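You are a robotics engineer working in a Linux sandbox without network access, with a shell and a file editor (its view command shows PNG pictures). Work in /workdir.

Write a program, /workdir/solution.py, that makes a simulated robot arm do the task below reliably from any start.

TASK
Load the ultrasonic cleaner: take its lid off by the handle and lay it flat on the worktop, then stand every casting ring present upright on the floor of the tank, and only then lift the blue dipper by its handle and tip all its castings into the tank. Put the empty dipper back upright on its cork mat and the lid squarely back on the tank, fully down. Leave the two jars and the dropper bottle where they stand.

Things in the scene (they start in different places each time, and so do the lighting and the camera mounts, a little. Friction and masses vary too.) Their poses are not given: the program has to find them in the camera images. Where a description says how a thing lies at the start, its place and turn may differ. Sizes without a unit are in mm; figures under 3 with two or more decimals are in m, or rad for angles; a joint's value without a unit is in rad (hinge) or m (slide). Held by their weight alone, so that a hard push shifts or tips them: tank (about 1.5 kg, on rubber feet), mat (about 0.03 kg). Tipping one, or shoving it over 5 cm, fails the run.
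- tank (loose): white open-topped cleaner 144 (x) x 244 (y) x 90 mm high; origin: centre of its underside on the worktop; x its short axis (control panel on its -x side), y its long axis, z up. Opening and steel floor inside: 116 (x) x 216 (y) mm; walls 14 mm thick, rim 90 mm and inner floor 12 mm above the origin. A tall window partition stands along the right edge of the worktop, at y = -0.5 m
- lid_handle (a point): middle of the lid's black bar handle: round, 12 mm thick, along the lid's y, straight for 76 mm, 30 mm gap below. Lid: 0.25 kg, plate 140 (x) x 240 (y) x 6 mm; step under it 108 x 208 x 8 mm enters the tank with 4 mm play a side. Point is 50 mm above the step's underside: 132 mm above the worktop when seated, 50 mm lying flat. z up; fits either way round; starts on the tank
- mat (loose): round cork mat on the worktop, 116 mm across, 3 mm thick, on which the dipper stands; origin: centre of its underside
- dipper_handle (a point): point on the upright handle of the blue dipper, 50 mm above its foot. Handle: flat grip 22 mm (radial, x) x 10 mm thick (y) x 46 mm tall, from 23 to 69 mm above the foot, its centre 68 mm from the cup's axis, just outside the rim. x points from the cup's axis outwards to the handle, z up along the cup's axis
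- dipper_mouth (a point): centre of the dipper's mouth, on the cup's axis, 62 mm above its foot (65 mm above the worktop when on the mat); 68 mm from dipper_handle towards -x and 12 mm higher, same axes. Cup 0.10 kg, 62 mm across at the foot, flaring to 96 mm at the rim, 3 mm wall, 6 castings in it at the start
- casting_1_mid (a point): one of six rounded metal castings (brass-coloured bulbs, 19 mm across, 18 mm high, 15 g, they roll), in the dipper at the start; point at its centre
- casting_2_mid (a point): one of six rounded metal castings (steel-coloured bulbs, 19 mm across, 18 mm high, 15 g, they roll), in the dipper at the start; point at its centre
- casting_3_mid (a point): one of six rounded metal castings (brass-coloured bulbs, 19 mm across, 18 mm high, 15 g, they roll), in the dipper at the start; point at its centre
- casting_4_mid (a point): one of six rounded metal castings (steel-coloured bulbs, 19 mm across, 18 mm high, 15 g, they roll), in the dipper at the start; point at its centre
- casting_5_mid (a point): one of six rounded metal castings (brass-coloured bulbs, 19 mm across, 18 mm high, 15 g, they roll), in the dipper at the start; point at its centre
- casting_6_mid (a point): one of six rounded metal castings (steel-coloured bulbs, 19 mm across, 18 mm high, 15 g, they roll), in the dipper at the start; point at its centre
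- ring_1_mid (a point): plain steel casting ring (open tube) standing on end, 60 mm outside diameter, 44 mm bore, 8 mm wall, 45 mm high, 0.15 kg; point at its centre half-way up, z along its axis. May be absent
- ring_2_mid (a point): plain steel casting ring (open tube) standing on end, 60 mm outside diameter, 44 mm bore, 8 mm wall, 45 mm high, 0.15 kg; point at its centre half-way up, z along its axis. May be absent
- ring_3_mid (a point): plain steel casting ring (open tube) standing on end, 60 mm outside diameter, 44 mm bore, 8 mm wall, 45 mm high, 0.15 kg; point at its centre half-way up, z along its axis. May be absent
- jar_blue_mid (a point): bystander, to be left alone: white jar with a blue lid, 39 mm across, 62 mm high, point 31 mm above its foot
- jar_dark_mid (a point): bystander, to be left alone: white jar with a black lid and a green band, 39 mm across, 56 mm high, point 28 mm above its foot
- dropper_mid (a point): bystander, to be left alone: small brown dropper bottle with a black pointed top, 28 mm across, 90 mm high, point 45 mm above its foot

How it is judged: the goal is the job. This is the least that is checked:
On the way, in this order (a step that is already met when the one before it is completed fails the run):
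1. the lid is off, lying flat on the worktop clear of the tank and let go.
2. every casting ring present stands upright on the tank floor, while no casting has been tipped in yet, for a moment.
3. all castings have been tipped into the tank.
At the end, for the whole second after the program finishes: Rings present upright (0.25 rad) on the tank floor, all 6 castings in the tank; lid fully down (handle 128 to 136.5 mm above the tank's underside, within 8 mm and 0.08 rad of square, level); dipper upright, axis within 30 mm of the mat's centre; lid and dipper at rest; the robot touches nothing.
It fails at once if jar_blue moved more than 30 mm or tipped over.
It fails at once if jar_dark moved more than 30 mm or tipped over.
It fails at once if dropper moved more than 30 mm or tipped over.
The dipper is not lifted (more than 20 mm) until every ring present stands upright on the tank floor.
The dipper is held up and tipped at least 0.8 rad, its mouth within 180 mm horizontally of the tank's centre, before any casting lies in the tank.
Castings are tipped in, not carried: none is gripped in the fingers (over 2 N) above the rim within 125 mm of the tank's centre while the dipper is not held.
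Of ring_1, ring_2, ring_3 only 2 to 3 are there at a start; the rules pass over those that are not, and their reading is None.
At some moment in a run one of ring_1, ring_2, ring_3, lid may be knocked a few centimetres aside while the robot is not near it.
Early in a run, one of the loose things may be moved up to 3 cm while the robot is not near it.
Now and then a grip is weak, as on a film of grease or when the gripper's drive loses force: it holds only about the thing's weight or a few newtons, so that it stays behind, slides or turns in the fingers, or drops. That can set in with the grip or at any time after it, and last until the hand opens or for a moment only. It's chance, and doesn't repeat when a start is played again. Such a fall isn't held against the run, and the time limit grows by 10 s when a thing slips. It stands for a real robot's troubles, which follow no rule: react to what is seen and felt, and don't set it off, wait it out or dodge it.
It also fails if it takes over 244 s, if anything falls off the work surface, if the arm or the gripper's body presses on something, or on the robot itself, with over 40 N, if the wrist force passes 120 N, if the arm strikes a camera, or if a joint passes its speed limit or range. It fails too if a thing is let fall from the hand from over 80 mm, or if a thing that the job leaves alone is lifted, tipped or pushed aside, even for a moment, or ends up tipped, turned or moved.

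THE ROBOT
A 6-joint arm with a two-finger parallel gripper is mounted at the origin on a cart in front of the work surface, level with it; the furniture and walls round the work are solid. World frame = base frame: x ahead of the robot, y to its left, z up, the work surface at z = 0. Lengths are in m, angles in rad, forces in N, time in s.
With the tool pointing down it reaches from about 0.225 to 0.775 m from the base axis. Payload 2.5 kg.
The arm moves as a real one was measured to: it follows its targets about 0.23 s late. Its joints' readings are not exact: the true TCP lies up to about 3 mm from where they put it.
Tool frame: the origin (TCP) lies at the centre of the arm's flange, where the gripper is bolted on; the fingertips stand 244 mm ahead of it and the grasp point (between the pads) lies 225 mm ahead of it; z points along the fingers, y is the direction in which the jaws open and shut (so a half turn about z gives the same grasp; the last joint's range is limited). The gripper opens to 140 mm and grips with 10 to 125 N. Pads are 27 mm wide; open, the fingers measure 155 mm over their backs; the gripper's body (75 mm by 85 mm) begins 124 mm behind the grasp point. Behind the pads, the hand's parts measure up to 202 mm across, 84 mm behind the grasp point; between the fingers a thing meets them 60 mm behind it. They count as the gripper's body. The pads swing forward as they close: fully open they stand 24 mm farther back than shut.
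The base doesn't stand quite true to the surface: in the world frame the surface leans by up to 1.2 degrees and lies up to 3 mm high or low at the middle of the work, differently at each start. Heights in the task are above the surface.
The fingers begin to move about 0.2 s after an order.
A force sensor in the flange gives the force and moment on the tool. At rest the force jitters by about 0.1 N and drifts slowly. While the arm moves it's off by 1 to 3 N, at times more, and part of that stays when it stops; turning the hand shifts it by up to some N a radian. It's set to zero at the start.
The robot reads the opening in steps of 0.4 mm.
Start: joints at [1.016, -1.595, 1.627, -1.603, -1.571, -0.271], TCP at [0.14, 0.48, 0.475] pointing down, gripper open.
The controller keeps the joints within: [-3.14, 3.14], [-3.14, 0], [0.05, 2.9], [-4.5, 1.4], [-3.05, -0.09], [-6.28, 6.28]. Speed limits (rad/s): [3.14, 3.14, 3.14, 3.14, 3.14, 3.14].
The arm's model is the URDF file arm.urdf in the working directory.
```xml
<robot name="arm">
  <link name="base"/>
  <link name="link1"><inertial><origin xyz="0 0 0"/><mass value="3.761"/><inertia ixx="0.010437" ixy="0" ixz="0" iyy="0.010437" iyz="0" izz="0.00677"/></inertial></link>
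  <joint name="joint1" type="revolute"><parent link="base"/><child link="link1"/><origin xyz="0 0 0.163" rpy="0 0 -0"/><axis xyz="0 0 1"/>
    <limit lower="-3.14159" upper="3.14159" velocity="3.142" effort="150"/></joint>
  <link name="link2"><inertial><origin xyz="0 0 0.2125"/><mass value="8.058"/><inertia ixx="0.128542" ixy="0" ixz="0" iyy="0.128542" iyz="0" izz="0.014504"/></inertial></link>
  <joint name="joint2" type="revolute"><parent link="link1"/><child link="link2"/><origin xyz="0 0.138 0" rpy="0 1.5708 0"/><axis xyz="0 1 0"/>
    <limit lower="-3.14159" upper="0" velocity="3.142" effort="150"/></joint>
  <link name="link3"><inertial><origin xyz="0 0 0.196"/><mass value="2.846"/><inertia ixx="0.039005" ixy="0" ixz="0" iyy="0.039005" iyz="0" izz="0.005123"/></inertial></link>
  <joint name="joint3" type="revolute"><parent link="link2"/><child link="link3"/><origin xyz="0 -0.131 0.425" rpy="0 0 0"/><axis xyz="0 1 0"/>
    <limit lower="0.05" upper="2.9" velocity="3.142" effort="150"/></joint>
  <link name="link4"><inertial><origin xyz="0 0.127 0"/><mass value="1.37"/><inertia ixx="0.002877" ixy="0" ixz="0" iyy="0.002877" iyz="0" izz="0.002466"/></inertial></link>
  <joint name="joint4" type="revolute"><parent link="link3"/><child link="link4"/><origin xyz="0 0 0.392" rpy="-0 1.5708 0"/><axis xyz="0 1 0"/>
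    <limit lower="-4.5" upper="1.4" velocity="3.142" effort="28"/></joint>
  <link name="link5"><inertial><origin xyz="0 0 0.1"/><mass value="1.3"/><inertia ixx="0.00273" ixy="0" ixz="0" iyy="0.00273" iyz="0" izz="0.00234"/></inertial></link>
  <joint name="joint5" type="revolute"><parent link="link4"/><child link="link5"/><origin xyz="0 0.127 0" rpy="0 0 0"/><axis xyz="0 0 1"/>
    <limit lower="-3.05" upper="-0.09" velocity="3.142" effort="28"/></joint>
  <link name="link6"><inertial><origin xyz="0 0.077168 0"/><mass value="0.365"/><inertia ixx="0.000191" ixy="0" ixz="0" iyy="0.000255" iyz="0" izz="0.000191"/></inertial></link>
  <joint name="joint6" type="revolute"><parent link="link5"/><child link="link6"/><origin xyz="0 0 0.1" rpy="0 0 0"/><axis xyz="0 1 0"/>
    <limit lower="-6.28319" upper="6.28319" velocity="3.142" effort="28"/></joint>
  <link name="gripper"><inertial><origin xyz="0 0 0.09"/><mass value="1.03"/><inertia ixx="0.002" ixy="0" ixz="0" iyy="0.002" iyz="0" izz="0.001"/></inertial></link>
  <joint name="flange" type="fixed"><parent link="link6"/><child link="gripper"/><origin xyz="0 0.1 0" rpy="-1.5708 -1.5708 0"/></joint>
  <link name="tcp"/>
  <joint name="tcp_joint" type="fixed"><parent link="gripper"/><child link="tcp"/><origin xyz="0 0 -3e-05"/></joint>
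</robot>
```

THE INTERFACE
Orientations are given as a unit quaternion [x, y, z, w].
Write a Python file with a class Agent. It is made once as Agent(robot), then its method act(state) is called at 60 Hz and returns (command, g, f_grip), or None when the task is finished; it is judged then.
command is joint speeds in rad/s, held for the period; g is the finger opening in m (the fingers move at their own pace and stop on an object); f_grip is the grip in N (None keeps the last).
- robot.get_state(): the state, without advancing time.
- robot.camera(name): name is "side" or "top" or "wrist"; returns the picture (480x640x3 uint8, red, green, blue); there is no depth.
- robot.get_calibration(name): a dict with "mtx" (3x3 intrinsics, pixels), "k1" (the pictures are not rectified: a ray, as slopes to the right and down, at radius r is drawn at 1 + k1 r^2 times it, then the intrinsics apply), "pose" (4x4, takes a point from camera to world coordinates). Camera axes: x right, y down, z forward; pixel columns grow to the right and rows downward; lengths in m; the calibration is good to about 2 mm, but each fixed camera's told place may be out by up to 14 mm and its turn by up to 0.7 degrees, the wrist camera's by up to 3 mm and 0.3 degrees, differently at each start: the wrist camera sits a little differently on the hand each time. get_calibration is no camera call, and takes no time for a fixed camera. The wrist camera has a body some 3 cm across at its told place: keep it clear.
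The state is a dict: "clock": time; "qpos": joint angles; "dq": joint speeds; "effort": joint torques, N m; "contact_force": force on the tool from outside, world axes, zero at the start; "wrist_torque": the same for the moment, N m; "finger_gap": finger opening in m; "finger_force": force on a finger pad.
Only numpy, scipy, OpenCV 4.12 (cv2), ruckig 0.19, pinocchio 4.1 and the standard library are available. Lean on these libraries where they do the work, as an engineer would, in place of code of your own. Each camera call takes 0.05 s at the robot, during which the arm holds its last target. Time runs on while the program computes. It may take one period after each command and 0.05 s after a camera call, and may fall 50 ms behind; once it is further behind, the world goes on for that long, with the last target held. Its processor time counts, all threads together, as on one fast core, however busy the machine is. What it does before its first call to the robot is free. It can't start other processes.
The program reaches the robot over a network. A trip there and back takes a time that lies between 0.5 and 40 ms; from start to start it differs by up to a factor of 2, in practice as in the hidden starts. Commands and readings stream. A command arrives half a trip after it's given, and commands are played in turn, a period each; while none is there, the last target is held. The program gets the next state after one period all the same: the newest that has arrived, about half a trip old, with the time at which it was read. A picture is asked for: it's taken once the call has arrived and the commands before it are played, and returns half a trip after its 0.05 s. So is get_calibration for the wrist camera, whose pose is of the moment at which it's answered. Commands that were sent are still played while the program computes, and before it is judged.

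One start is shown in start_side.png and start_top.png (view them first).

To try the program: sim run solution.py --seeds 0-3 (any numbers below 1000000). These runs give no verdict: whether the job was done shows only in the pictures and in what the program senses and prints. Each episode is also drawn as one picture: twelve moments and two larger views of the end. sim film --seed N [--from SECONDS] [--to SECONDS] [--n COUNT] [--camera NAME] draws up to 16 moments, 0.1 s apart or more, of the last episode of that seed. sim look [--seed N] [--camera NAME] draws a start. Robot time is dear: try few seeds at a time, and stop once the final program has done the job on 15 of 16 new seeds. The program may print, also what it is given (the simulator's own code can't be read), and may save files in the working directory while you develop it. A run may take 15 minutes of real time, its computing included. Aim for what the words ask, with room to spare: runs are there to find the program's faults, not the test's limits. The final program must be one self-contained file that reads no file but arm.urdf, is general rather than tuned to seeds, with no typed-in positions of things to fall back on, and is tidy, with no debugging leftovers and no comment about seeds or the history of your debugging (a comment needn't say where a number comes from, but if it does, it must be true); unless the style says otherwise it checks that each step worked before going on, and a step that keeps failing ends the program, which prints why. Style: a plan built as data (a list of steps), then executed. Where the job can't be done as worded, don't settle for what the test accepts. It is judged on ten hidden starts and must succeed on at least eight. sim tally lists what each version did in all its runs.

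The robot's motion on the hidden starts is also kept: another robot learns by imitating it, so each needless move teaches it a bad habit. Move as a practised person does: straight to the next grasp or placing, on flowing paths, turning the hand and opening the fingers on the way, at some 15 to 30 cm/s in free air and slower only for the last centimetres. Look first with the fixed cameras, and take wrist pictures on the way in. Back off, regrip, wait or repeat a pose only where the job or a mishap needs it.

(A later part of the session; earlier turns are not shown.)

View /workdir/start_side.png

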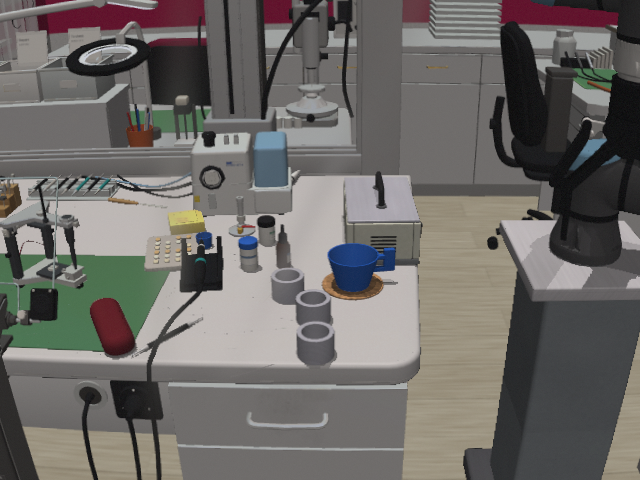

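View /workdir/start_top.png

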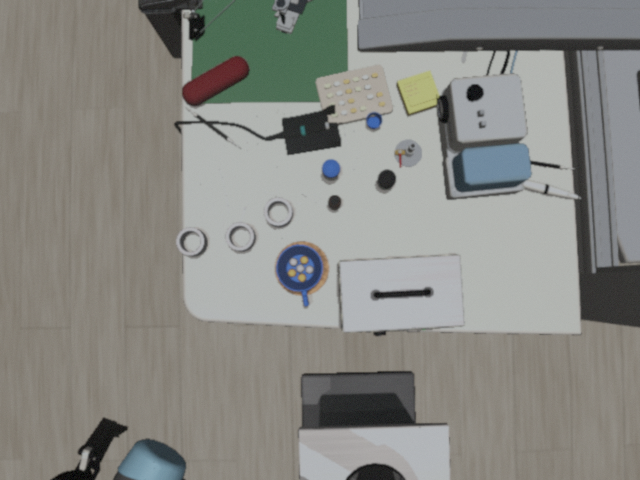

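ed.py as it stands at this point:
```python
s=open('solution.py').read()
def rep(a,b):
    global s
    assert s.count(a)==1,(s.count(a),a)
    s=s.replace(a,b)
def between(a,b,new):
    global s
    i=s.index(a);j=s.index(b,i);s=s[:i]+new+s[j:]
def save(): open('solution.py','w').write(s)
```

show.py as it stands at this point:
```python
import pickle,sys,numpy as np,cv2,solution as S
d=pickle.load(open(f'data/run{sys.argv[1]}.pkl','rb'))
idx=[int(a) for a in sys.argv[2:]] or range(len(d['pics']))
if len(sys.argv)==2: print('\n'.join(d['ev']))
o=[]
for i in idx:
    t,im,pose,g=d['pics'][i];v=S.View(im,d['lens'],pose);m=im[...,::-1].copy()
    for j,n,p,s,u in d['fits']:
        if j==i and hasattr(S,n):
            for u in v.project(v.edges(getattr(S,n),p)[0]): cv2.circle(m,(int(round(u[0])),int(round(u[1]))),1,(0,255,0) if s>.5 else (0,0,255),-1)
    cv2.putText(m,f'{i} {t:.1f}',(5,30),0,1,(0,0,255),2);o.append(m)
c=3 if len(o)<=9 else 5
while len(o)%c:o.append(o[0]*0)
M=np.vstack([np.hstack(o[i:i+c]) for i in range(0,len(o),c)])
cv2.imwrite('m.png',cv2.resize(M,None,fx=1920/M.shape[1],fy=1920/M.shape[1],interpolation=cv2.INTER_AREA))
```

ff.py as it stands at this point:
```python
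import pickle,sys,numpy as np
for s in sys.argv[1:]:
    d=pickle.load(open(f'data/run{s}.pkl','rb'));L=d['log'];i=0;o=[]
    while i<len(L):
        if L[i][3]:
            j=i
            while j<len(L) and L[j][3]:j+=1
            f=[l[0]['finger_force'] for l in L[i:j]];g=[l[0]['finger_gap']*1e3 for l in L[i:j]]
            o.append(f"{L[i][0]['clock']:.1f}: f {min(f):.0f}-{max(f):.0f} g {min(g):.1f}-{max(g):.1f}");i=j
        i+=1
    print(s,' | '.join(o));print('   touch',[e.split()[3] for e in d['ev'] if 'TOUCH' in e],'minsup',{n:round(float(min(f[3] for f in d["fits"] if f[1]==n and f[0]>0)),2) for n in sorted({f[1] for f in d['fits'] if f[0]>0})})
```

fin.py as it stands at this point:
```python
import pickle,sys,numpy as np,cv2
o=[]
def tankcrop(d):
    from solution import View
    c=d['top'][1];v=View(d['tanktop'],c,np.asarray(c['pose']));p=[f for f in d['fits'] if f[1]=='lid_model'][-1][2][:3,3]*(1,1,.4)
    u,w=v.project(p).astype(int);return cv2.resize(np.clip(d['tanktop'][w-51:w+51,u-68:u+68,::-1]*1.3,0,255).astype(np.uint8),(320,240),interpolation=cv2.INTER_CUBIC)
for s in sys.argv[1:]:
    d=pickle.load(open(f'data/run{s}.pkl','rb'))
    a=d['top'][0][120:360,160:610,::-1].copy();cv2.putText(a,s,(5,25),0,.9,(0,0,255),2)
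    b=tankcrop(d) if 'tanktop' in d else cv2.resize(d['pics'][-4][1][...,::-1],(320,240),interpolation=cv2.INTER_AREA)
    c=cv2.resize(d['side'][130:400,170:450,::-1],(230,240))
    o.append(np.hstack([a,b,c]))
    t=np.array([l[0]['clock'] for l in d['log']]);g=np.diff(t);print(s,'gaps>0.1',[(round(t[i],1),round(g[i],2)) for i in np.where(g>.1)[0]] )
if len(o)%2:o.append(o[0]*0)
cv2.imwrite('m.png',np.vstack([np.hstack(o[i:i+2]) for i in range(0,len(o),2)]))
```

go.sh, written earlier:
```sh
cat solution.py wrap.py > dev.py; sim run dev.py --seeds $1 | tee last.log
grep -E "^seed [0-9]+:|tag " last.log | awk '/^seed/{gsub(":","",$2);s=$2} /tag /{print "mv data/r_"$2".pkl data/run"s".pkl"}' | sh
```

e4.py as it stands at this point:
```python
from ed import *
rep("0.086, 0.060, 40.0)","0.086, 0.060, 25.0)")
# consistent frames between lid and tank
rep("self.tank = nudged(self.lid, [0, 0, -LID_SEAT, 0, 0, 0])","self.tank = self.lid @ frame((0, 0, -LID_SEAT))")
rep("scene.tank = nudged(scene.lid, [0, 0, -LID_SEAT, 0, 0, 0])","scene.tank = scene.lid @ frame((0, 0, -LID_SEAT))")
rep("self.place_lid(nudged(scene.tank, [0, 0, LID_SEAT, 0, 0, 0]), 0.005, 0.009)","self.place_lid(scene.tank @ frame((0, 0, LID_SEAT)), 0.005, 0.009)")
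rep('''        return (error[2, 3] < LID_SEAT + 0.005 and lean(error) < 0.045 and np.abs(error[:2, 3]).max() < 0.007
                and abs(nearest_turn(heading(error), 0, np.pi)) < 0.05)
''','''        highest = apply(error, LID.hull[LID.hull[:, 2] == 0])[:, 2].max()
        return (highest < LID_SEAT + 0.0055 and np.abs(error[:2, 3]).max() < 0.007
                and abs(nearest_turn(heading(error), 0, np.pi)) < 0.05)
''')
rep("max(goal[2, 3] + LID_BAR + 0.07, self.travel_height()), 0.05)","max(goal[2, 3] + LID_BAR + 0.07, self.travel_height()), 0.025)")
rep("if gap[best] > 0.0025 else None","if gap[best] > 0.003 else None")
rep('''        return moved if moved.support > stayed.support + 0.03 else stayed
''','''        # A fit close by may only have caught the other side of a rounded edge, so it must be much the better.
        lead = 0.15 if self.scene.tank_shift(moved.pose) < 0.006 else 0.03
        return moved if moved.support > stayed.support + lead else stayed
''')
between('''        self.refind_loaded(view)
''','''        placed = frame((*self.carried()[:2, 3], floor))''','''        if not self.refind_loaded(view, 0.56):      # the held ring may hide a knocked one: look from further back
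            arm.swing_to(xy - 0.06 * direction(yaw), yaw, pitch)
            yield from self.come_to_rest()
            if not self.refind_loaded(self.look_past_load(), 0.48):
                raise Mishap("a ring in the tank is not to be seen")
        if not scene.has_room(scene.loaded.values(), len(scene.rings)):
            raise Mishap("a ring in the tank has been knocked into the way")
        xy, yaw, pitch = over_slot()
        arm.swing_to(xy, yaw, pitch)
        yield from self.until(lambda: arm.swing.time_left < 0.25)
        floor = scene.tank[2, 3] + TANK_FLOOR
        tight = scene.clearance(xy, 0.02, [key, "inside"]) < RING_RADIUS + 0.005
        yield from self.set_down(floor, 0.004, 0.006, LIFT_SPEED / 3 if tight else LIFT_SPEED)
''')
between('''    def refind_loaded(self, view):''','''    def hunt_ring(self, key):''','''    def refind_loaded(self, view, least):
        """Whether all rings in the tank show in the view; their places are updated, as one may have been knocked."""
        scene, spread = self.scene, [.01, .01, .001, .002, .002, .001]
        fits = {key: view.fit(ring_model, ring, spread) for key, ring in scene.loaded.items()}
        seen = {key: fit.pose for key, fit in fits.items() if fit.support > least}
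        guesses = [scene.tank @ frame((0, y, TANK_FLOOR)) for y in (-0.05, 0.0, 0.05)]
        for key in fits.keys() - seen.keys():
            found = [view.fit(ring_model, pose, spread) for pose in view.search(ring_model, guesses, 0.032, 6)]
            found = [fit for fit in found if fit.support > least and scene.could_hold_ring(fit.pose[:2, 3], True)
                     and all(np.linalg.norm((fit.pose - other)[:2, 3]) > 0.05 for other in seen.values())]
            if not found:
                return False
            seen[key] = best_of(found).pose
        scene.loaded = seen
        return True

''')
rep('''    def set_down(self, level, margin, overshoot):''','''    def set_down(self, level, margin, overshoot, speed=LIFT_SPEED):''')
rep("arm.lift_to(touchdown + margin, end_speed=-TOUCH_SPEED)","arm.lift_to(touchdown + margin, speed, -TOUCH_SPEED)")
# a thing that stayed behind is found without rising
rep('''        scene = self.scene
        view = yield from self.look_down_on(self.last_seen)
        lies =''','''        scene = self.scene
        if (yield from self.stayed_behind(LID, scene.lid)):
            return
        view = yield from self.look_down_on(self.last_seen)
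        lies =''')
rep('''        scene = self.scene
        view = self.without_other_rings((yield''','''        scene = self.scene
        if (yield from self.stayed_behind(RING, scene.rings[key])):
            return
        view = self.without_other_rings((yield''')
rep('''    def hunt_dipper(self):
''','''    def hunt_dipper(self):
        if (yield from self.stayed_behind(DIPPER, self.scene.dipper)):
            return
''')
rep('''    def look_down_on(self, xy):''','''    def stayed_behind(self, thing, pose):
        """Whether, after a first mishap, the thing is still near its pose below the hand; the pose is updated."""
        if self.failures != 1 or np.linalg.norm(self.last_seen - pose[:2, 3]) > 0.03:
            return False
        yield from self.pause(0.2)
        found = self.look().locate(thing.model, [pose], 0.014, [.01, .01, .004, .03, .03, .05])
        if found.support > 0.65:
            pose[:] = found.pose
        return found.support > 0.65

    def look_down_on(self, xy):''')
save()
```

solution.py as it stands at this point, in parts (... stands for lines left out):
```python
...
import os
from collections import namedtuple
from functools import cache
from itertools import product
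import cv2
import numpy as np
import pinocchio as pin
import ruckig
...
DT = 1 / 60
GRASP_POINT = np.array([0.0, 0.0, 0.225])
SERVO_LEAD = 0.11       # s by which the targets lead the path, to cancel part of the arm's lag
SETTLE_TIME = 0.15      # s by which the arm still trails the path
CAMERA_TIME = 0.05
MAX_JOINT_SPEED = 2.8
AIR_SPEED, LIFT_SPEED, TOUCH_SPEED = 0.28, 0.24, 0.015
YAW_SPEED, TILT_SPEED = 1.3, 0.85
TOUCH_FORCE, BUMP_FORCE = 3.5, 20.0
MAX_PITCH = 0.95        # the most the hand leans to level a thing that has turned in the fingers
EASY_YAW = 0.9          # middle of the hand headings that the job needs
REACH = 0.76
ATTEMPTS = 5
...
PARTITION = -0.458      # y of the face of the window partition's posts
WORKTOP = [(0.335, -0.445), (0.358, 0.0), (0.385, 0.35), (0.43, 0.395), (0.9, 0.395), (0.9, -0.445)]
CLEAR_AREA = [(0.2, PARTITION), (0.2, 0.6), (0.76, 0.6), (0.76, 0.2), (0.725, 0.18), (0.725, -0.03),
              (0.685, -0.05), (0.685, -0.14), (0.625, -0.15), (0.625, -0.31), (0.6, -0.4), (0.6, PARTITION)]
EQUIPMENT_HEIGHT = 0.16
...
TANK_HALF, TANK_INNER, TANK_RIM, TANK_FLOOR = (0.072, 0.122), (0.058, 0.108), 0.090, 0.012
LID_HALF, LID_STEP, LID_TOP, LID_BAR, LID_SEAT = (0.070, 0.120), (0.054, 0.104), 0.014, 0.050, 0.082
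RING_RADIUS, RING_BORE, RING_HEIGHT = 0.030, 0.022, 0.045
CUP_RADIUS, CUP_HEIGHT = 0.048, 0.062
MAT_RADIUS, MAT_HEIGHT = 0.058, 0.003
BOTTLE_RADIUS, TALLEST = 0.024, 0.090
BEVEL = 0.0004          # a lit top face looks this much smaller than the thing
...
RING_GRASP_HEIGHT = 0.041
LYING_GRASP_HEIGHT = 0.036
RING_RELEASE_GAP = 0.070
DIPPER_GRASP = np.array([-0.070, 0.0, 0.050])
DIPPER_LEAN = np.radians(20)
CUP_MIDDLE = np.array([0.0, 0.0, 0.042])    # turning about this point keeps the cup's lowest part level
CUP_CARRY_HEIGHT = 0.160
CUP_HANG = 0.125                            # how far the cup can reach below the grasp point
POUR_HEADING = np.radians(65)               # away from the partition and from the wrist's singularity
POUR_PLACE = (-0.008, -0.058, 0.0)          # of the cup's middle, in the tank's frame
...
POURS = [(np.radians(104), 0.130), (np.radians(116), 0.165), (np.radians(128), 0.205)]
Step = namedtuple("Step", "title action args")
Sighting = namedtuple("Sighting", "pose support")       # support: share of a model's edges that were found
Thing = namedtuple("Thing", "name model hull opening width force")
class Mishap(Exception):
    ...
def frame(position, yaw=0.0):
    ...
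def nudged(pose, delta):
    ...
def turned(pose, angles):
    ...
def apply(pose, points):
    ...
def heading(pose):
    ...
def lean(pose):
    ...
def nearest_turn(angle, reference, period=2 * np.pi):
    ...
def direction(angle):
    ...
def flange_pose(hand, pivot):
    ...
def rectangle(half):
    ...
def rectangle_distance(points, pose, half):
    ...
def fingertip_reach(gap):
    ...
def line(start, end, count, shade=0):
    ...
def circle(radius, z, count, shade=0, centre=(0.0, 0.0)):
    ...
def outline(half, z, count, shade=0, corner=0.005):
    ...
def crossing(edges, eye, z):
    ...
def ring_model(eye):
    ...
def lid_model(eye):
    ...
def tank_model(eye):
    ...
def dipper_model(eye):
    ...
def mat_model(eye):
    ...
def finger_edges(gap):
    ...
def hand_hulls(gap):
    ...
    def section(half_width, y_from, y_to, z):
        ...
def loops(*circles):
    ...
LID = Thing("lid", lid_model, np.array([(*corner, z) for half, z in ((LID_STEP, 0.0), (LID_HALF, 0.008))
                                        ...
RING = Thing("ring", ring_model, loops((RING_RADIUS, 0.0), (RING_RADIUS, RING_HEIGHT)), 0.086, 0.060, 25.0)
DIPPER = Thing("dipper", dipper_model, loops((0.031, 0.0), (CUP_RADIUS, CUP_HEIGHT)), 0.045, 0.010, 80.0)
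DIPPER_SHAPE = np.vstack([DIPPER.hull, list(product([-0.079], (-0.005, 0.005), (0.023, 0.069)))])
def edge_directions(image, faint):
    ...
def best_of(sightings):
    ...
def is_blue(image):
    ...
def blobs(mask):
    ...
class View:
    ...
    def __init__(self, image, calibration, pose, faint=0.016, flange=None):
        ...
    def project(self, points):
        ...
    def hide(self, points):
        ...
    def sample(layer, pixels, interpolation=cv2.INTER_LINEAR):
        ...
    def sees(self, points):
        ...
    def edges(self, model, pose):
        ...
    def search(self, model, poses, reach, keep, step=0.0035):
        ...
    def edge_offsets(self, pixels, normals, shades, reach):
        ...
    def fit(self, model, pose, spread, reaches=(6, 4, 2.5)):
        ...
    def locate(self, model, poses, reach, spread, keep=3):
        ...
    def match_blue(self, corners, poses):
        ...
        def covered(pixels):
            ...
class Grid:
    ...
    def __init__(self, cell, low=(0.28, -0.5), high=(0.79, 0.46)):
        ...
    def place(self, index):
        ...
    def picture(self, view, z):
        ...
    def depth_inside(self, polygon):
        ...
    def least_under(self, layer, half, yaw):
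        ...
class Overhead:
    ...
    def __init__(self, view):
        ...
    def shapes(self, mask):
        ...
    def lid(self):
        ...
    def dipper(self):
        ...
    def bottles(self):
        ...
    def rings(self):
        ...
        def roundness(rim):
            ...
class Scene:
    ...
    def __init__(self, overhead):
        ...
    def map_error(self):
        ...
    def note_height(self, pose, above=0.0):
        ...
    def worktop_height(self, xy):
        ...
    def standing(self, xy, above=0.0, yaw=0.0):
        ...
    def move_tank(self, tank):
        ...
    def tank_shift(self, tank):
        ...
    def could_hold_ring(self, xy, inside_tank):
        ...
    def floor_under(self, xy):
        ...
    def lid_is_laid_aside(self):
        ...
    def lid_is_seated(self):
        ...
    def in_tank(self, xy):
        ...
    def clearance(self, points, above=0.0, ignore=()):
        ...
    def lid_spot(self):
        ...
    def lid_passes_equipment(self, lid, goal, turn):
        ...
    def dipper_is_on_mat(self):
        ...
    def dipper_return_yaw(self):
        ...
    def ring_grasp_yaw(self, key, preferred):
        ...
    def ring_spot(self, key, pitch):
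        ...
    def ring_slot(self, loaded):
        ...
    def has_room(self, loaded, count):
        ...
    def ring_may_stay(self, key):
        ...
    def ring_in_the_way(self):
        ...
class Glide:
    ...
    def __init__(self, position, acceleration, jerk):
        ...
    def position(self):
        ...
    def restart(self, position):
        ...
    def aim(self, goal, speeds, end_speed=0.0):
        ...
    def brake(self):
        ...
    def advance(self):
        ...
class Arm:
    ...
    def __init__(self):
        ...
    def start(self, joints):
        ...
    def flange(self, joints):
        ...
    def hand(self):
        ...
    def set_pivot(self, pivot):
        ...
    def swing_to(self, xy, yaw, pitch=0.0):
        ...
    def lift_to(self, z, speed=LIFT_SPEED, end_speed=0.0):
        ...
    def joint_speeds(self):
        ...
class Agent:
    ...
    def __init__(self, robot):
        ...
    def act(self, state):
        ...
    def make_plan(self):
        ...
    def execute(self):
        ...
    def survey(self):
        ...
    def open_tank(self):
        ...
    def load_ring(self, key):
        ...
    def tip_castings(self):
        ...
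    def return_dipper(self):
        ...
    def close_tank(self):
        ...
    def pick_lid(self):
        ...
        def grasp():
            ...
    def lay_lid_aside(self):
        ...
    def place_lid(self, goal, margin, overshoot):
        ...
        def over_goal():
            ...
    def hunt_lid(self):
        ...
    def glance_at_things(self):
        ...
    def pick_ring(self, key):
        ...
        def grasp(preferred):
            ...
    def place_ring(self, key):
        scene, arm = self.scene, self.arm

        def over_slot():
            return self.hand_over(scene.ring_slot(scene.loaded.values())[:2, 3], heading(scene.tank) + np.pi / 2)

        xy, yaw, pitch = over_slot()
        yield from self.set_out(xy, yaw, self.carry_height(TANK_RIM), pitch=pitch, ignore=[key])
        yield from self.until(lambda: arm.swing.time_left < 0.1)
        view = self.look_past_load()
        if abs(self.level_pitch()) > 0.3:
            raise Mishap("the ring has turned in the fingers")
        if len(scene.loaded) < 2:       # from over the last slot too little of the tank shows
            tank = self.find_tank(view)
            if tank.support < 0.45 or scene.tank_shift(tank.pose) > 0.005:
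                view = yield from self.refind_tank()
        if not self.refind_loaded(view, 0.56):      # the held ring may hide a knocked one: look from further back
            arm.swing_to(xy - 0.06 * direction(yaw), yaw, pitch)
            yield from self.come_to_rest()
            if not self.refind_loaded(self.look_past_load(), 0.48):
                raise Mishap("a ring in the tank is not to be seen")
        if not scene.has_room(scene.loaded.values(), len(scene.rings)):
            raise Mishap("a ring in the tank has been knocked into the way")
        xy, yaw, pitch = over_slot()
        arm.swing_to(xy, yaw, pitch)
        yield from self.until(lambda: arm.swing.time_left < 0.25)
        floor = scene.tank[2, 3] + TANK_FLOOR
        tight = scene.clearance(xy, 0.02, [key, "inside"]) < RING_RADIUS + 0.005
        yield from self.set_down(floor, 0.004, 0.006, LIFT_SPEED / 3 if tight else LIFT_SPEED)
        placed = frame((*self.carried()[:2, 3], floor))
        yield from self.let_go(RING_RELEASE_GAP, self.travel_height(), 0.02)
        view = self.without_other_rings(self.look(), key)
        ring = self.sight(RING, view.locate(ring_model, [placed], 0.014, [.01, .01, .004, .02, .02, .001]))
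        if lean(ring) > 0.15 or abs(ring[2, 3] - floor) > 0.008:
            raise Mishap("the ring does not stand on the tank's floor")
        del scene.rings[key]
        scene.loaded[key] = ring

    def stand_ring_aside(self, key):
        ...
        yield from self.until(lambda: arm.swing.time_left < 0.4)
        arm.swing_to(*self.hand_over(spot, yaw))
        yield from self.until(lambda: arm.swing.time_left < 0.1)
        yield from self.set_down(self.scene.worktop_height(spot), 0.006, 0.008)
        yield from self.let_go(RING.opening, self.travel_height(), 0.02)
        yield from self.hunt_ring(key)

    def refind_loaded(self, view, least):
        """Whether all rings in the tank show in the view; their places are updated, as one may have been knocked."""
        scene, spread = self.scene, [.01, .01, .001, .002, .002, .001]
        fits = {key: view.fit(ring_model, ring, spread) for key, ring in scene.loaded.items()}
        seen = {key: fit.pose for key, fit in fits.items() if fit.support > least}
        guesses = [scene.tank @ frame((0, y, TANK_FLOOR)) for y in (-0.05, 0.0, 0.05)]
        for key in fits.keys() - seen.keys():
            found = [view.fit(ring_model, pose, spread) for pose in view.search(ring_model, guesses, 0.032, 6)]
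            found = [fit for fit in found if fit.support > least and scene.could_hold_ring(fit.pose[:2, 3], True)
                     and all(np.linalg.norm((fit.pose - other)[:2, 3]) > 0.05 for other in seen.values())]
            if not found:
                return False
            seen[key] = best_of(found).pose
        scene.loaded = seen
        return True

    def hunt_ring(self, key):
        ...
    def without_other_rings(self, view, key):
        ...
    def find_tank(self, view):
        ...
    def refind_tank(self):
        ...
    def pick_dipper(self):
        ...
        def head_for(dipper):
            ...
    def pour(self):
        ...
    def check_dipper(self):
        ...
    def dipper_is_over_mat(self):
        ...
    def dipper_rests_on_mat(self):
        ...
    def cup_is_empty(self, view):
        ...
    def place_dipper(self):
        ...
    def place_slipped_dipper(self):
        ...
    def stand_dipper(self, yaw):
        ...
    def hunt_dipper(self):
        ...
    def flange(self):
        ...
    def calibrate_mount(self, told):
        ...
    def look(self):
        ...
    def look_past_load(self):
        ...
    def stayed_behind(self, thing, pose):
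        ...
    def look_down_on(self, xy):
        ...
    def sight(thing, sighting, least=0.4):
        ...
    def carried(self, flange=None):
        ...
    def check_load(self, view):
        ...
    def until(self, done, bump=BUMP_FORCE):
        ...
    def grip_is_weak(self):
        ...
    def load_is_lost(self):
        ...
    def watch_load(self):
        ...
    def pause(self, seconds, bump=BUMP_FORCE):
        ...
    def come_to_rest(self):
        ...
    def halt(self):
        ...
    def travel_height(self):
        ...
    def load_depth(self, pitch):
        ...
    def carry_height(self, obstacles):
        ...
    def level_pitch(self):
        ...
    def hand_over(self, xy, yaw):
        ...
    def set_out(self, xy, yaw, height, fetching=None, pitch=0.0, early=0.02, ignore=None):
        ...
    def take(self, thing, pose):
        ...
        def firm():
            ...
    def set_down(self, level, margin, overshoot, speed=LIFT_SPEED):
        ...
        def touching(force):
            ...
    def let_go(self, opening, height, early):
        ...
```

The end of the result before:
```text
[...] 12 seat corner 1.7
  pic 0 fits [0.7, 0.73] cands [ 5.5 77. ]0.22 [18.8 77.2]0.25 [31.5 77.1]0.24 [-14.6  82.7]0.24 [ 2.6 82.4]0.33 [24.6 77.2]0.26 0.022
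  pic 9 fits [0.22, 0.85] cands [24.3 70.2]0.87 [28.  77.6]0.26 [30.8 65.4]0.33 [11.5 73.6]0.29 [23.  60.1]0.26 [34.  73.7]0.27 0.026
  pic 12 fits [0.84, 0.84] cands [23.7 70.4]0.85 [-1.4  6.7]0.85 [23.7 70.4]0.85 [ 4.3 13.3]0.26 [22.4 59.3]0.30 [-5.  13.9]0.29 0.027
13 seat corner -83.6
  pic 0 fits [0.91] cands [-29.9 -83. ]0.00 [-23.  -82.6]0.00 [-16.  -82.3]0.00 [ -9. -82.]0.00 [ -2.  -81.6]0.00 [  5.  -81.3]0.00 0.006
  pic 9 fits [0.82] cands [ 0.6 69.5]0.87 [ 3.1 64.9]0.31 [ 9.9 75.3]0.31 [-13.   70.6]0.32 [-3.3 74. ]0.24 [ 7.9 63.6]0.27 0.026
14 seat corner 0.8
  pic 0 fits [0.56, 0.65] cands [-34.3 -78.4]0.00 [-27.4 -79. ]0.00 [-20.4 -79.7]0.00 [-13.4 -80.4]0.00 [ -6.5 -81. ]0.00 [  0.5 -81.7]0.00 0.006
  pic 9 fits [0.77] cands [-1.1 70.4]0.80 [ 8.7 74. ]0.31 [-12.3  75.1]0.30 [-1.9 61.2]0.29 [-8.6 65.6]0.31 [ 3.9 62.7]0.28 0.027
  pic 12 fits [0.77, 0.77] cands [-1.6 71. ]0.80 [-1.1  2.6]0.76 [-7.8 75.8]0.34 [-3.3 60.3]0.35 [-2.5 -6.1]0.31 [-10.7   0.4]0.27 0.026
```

```bash
cd /workdir; cat > e5.py <<'E'
from ed import *
rep("if not self.refind_loaded(view, 0.56):      # the held","if not self.refind_loaded(view):    # the held")
rep("self.refind_loaded(self.look_past_load(), 0.48)","self.refind_loaded(self.look_past_load())")
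rep("def refind_loaded(self, view, least):","def refind_loaded(self, view):")
rep('''        scene, spread = self.scene, [.01, .01, .001, .002, .002, .001]
        fits = {''','''        scene, spread, least = self.scene, [.01, .01, .001, .002, .002, .001], 0.58
        fits = {''')
save()
E
python e5.py; sh go.sh 111; sh go.sh 101; python show.py 111 | cut -c1-110; python show.py 101 | grep -E "tank|lid|TOUCH"; python ff.py 111 101; python fin.py 111 101
```

View /workdir/m.png

```text
seed 111: ran (49.64 s, 0.42 s of it while the program computed)
  peaks (forces smoothed over 0.04 s; joint_speed as a share of its limit): {'wrist_N': 18.1, 'joint_speed': 0.63}
  printed:
    Done.
    tag ed6e83
seed 111 drawn, picture: /workdir/pics/film_90_111.png
1 run
seed 101: ran (57.32 s, 0.42 s of it while the program computed)
  peaks (forces smoothed over 0.04 s; joint_speed as a share of its limit): {'wrist_N': 16.54, 'joint_speed': 0.55}
  printed:
    5.0 s, lay the lid on the worktop: the lid slipped from the fingers
    Done.
    tag e3bccc
seed 101 drawn, picture: /workdir/pics/film_91_101.png
1 run
2.23 pic0 dipper_model [0.4132 0.2969 0.0009] yaw 0.355 lean 0.000 s 0.91
2.27 pic0 ring_model [ 0.5209  0.233  -0.0031] yaw 0.000 lean 0.000 s 0.83
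2.30 pic0 ring_model [ 0.6175  0.0606 -0.0026] yaw -0.000 lean 0.000 s 0.88
2.33 pic0 ring_model [0.5676 0.3569 0.0001] yaw -0.000 lean 0.000 s 0.25
3.05 pic1 lid_model [ 0.446  -0.0174  0.0822] yaw 0.085 lean 0.013 s 0.74
3.50 pic2 lid_model [ 0.4459 -0.0172  0.0835] yaw 0.083 lean 0.019 s 0.75
4.17 TAKE gap 0.0092 f 49.5 inhand [-0.0007  0.      0.2751]
5.62 pic3 lid_model [ 0.4739 -0.2255  0.1186] yaw 0.081 lean 0.027 s 0.73
7.21 TOUCH err -2.1 mm at [ 0.4839 -0.2958  0.0038]
7.94 pic4 lid_model [ 0.4844 -0.2961  0.0019] yaw 0.086 lean 0.019 s 0.76
9.46 pic5 ring_model [ 0.6125  0.061  -0.0023] yaw 0.000 lean 0.000 s 0.82
10.64 TAKE gap 0.0575 f 26.4 inhand [-0.0002  0.      0.2666]
12.93 pic6 ring_model [0.4441 0.0509 0.1171] yaw 1.529 lean 0.016 s 0.77
12.93 pic6 tank_model [ 0.4456 -0.0172  0.0011] yaw 0.078 lean 0.019 s 0.72
12.93 pic6 tank_model [ 0.4457 -0.0172  0.001 ] yaw 0.077 lean 0.019 s 0.73
14.16 TOUCH err -1.1 mm at [0.4394 0.0505 0.0128]
14.93 pic7 ring_model [0.4391 0.0503 0.0119] yaw -0.000 lean 0.019 s 0.88
15.77 pic8 ring_model [ 0.5198  0.232  -0.0032] yaw -0.000 lean 0.000 s 0.87
17.03 TAKE gap 0.0583 f 25.5 inhand [-0.     0.     0.267]
19.02 pic9 ring_model [ 0.448  -0.0111  0.1169] yaw -0.336 lean 0.020 s 0.81
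19.02 pic9 tank_model [ 0.4452 -0.0187  0.0004] yaw 0.080 lean 0.019 s 0.59
19.02 pic9 tank_model [ 0.4452 -0.0187  0.0004] yaw 0.080 lean 0.019 s 0.59
19.02 pic9 ring_model [0.4375 0.0502 0.0118] yaw -0.000 lean 0.019 s 0.11
19.02 pic9 ring_model [ 0.4192 -0.0177  0.0134] yaw 0.083 lean 0.019 s 0.83
19.02 pic9 ring_model [ 0.4203 -0.0043  0.0135] yaw 0.083 lean 0.019 s 0.33
19.02 pic9 ring_model [0.459  0.0571 0.0128] yaw 0.083 lean 0.019 s 0.17
19.02 pic9 ring_model [0.4484 0.059  0.0128] yaw 0.083 lean 0.019 s 0.15
19.02 pic9 ring_model [ 0.4177 -0.0247  0.0135] yaw 0.083 lean 0.019 s 0.31
19.02 pic9 ring_model [ 0.4709 -0.0062  0.0135] yaw 0.083 lean 0.019 s 0.30
20.72 TOUCH err -1.5 mm at [0.4393 0.0505 0.0126]
21.47 pic10 ring_model [0.4394 0.0504 0.012 ] yaw 0.000 lean 0.020 s 0.88
22.83 pic11 ring_model [ 0.5933  0.3763 -0.0053] yaw 0.000 lean 0.000 s 0.88
24.05 TAKE gap 0.0595 f 25.8 inhand [-0.0001  0.      0.2673]
26.57 pic12 ring_model [ 0.4564 -0.0713  0.1174] yaw -0.001 lean 0.016 s 0.76
26.57 pic12 ring_model [ 0.4178 -0.0183  0.0124] yaw 0.083 lean 0.019 s 0.86
26.57 pic12 ring_model [0.4374 0.0501 0.0117] yaw 0.000 lean 0.019 s 0.81
27.76 TOUCH err -0.4 mm at [ 0.4501 -0.079   0.0135]
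28.51 pic13 ring_model [ 0.4504 -0.0793  0.0129] yaw -0.000 lean 0.018 s 0.89
29.99 pic14 dipper_model [0.4136 0.2972 0.0007] yaw 0.355 lean 0.001 s 0.90
30.02 pic14 mat_model [ 0.4157  0.2954 -0.0021] yaw -0.000 lean 0.000 s 0.91
30.56 pic15 dipper_model [0.4142 0.2973 0.0017] yaw 0.353 lean 0.001 s 0.93
31.26 TAKE gap 0.0076 f 78.0 inhand [0.0485 0.     0.296 ]
31.68 pic16 dipper_model [0.414  0.2971 0.0145] yaw 0.353 lean 0.006 s 0.87
33.33 pic17 dipper_model [ 0.4264 -0.0216  0.1241] yaw 0.988 lean 0.485 s 0.83
35.58 pic18 dipper_model [ 0.4252 -0.113   0.1397] yaw 1.141 lean 1.797 s 0.79
37.58 pic19 dipper_model [0.4116 0.1318 0.1266] yaw 1.079 lean 0.713 s 0.55
37.58 pic19 dipper_model [0.4088 0.1278 0.1224] yaw 1.079 lean 0.780 s 0.82
38.14 pic20 dipper_model [0.411  0.2232 0.113 ] yaw 1.060 lean 0.398 s 0.82
39.69 TOUCH err 0.3 mm at [0.4157 0.2955 0.0012]
40.38 pic21 dipper_model [0.4159 0.2953 0.0013] yaw 1.050 lean 0.005 s 0.91
42.80 pic22 lid_model [ 0.4845 -0.2964  0.0022] yaw 0.088 lean 0.023 s 0.73
43.28 pic23 lid_model [ 0.4844 -0.2963  0.0021] yaw 0.087 lean 0.027 s 0.71
43.93 TAKE gap 0.0092 f 49.6 inhand [-0.0013  0.      0.2751]
45.72 pic24 lid_model [ 0.4552 -0.0894  0.1197] yaw 0.082 lean 0.027 s 0.76
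47.12 TOUCH err -2.6 mm at [ 0.4458 -0.0171  0.0839]
47.81 pic25 lid_model [ 0.4464 -0.0175  0.0845] yaw 0.088 lean 0.014 s 0.80
3.42 pic1 lid_model [ 0.4311 -0.1321  0.0761] yaw 0.114 lean 0.015 s 0.86
3.73 pic2 lid_model [ 0.431  -0.1318  0.0766] yaw 0.115 lean 0.018 s 0.84
5.93 pic3 lid_model [ 0.4309 -0.1347  0.0763] yaw 0.108 lean 0.019 s 0.88
6.83 pic4 lid_model [ 0.4313 -0.1348  0.0769] yaw 0.110 lean 0.014 s 0.82
7.17 pic5 lid_model [ 0.4313 -0.1348  0.0767] yaw 0.111 lean 0.014 s 0.81
9.65 pic6 lid_model [ 0.4553 -0.3195  0.1088] yaw -1.312 lean 0.024 s 0.84
11.17 TOUCH err -1.1 mm at [ 0.46   -0.36   -0.0037]
11.90 pic7 lid_model [ 0.461  -0.3599 -0.0042] yaw -1.627 lean 0.012 s 0.90
17.54 pic9 tank_model [ 0.4323 -0.1325 -0.005 ] yaw 0.111 lean 0.018 s 0.68
17.54 pic9 tank_model [ 0.4327 -0.1325 -0.0049] yaw 0.107 lean 0.018 s 0.67
18.73 TOUCH err -0.6 mm at [ 0.4241 -0.0637  0.0071]
24.99 pic12 tank_model [ 0.4323 -0.1328 -0.0055] yaw 0.106 lean 0.017 s 0.59
24.99 pic12 tank_model [ 0.4457 -0.1323 -0.0061] yaw 0.112 lean 0.017 s 0.64
25.50 pic13 tank_model [ 0.4327 -0.1334 -0.0056] yaw 0.111 lean 0.018 s 0.60
25.50 pic13 tank_model [ 0.4333 -0.1335 -0.0061] yaw 0.119 lean 0.018 s 0.63
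26.73 TOUCH err -0.9 mm at [ 0.4319 -0.1312  0.0064]
34.73 TOUCH err 0.1 mm at [ 0.4397 -0.1988  0.0075]
46.92 TOUCH err 0.5 mm at [ 0.525   0.224  -0.0034]
49.98 pic25 lid_model [ 0.4608 -0.3608 -0.005 ] yaw -1.630 lean 0.010 s 0.91
50.46 pic26 lid_model [ 0.4608 -0.3599 -0.0045] yaw -1.628 lean 0.013 s 0.92
53.31 pic27 lid_model [ 0.439  -0.1817  0.1098] yaw -0.200 lean 0.021 s 0.81
54.79 TOUCH err -3.0 mm at [ 0.4311 -0.1319  0.0759]
55.48 pic28 lid_model [ 0.4309 -0.1313  0.0788] yaw 0.114 lean 0.030 s 0.72
111 4.2: f 49-50 g 9.2-9.2 | 10.6: f 26-26 g 57.5-57.5 | 17.0: f 25-26 g 58.3-58.3 | 24.1: f 25-26 g 59.5-59.5 | 31.3: f 8-82 g 7.2-9.6 | 43.9: f 49-50 g 9.2-9.2
   touch ['-2.1', '-1.1', '-1.5', '-0.4', '0.3', '-2.6'] minsup {'dipper_model': 0.55, 'lid_model': 0.71, 'mat_model': 0.91, 'ring_model': 0.11, 'tank_model': 0.59}
101 4.4: f 4-49 g 8.0-10.4 | 7.8: f 49-49 g 9.2-9.2 | 15.5: f 25-25 g 58.3-58.3 | 22.2: f 25-26 g 59.5-59.5 | 30.6: f 25-26 g 57.9-57.9 | 38.5: f 78-81 g 7.6-7.6 | 51.2: f 49-50 g 9.2-9.2
   touch ['-1.1', '-0.6', '-0.9', '0.1', '0.5', '-3.0'] minsup {'dipper_model': 0.76, 'lid_model': 0.72, 'mat_model': 0.92, 'ring_model': 0.21, 'tank_model': 0.59}
111 gaps>0.1 [(np.float64(0.0), np.float64(0.48)), (np.float64(37.5), np.float64(0.12))]
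101 gaps>0.1 [(np.float64(0.0), np.float64(0.54))]
```

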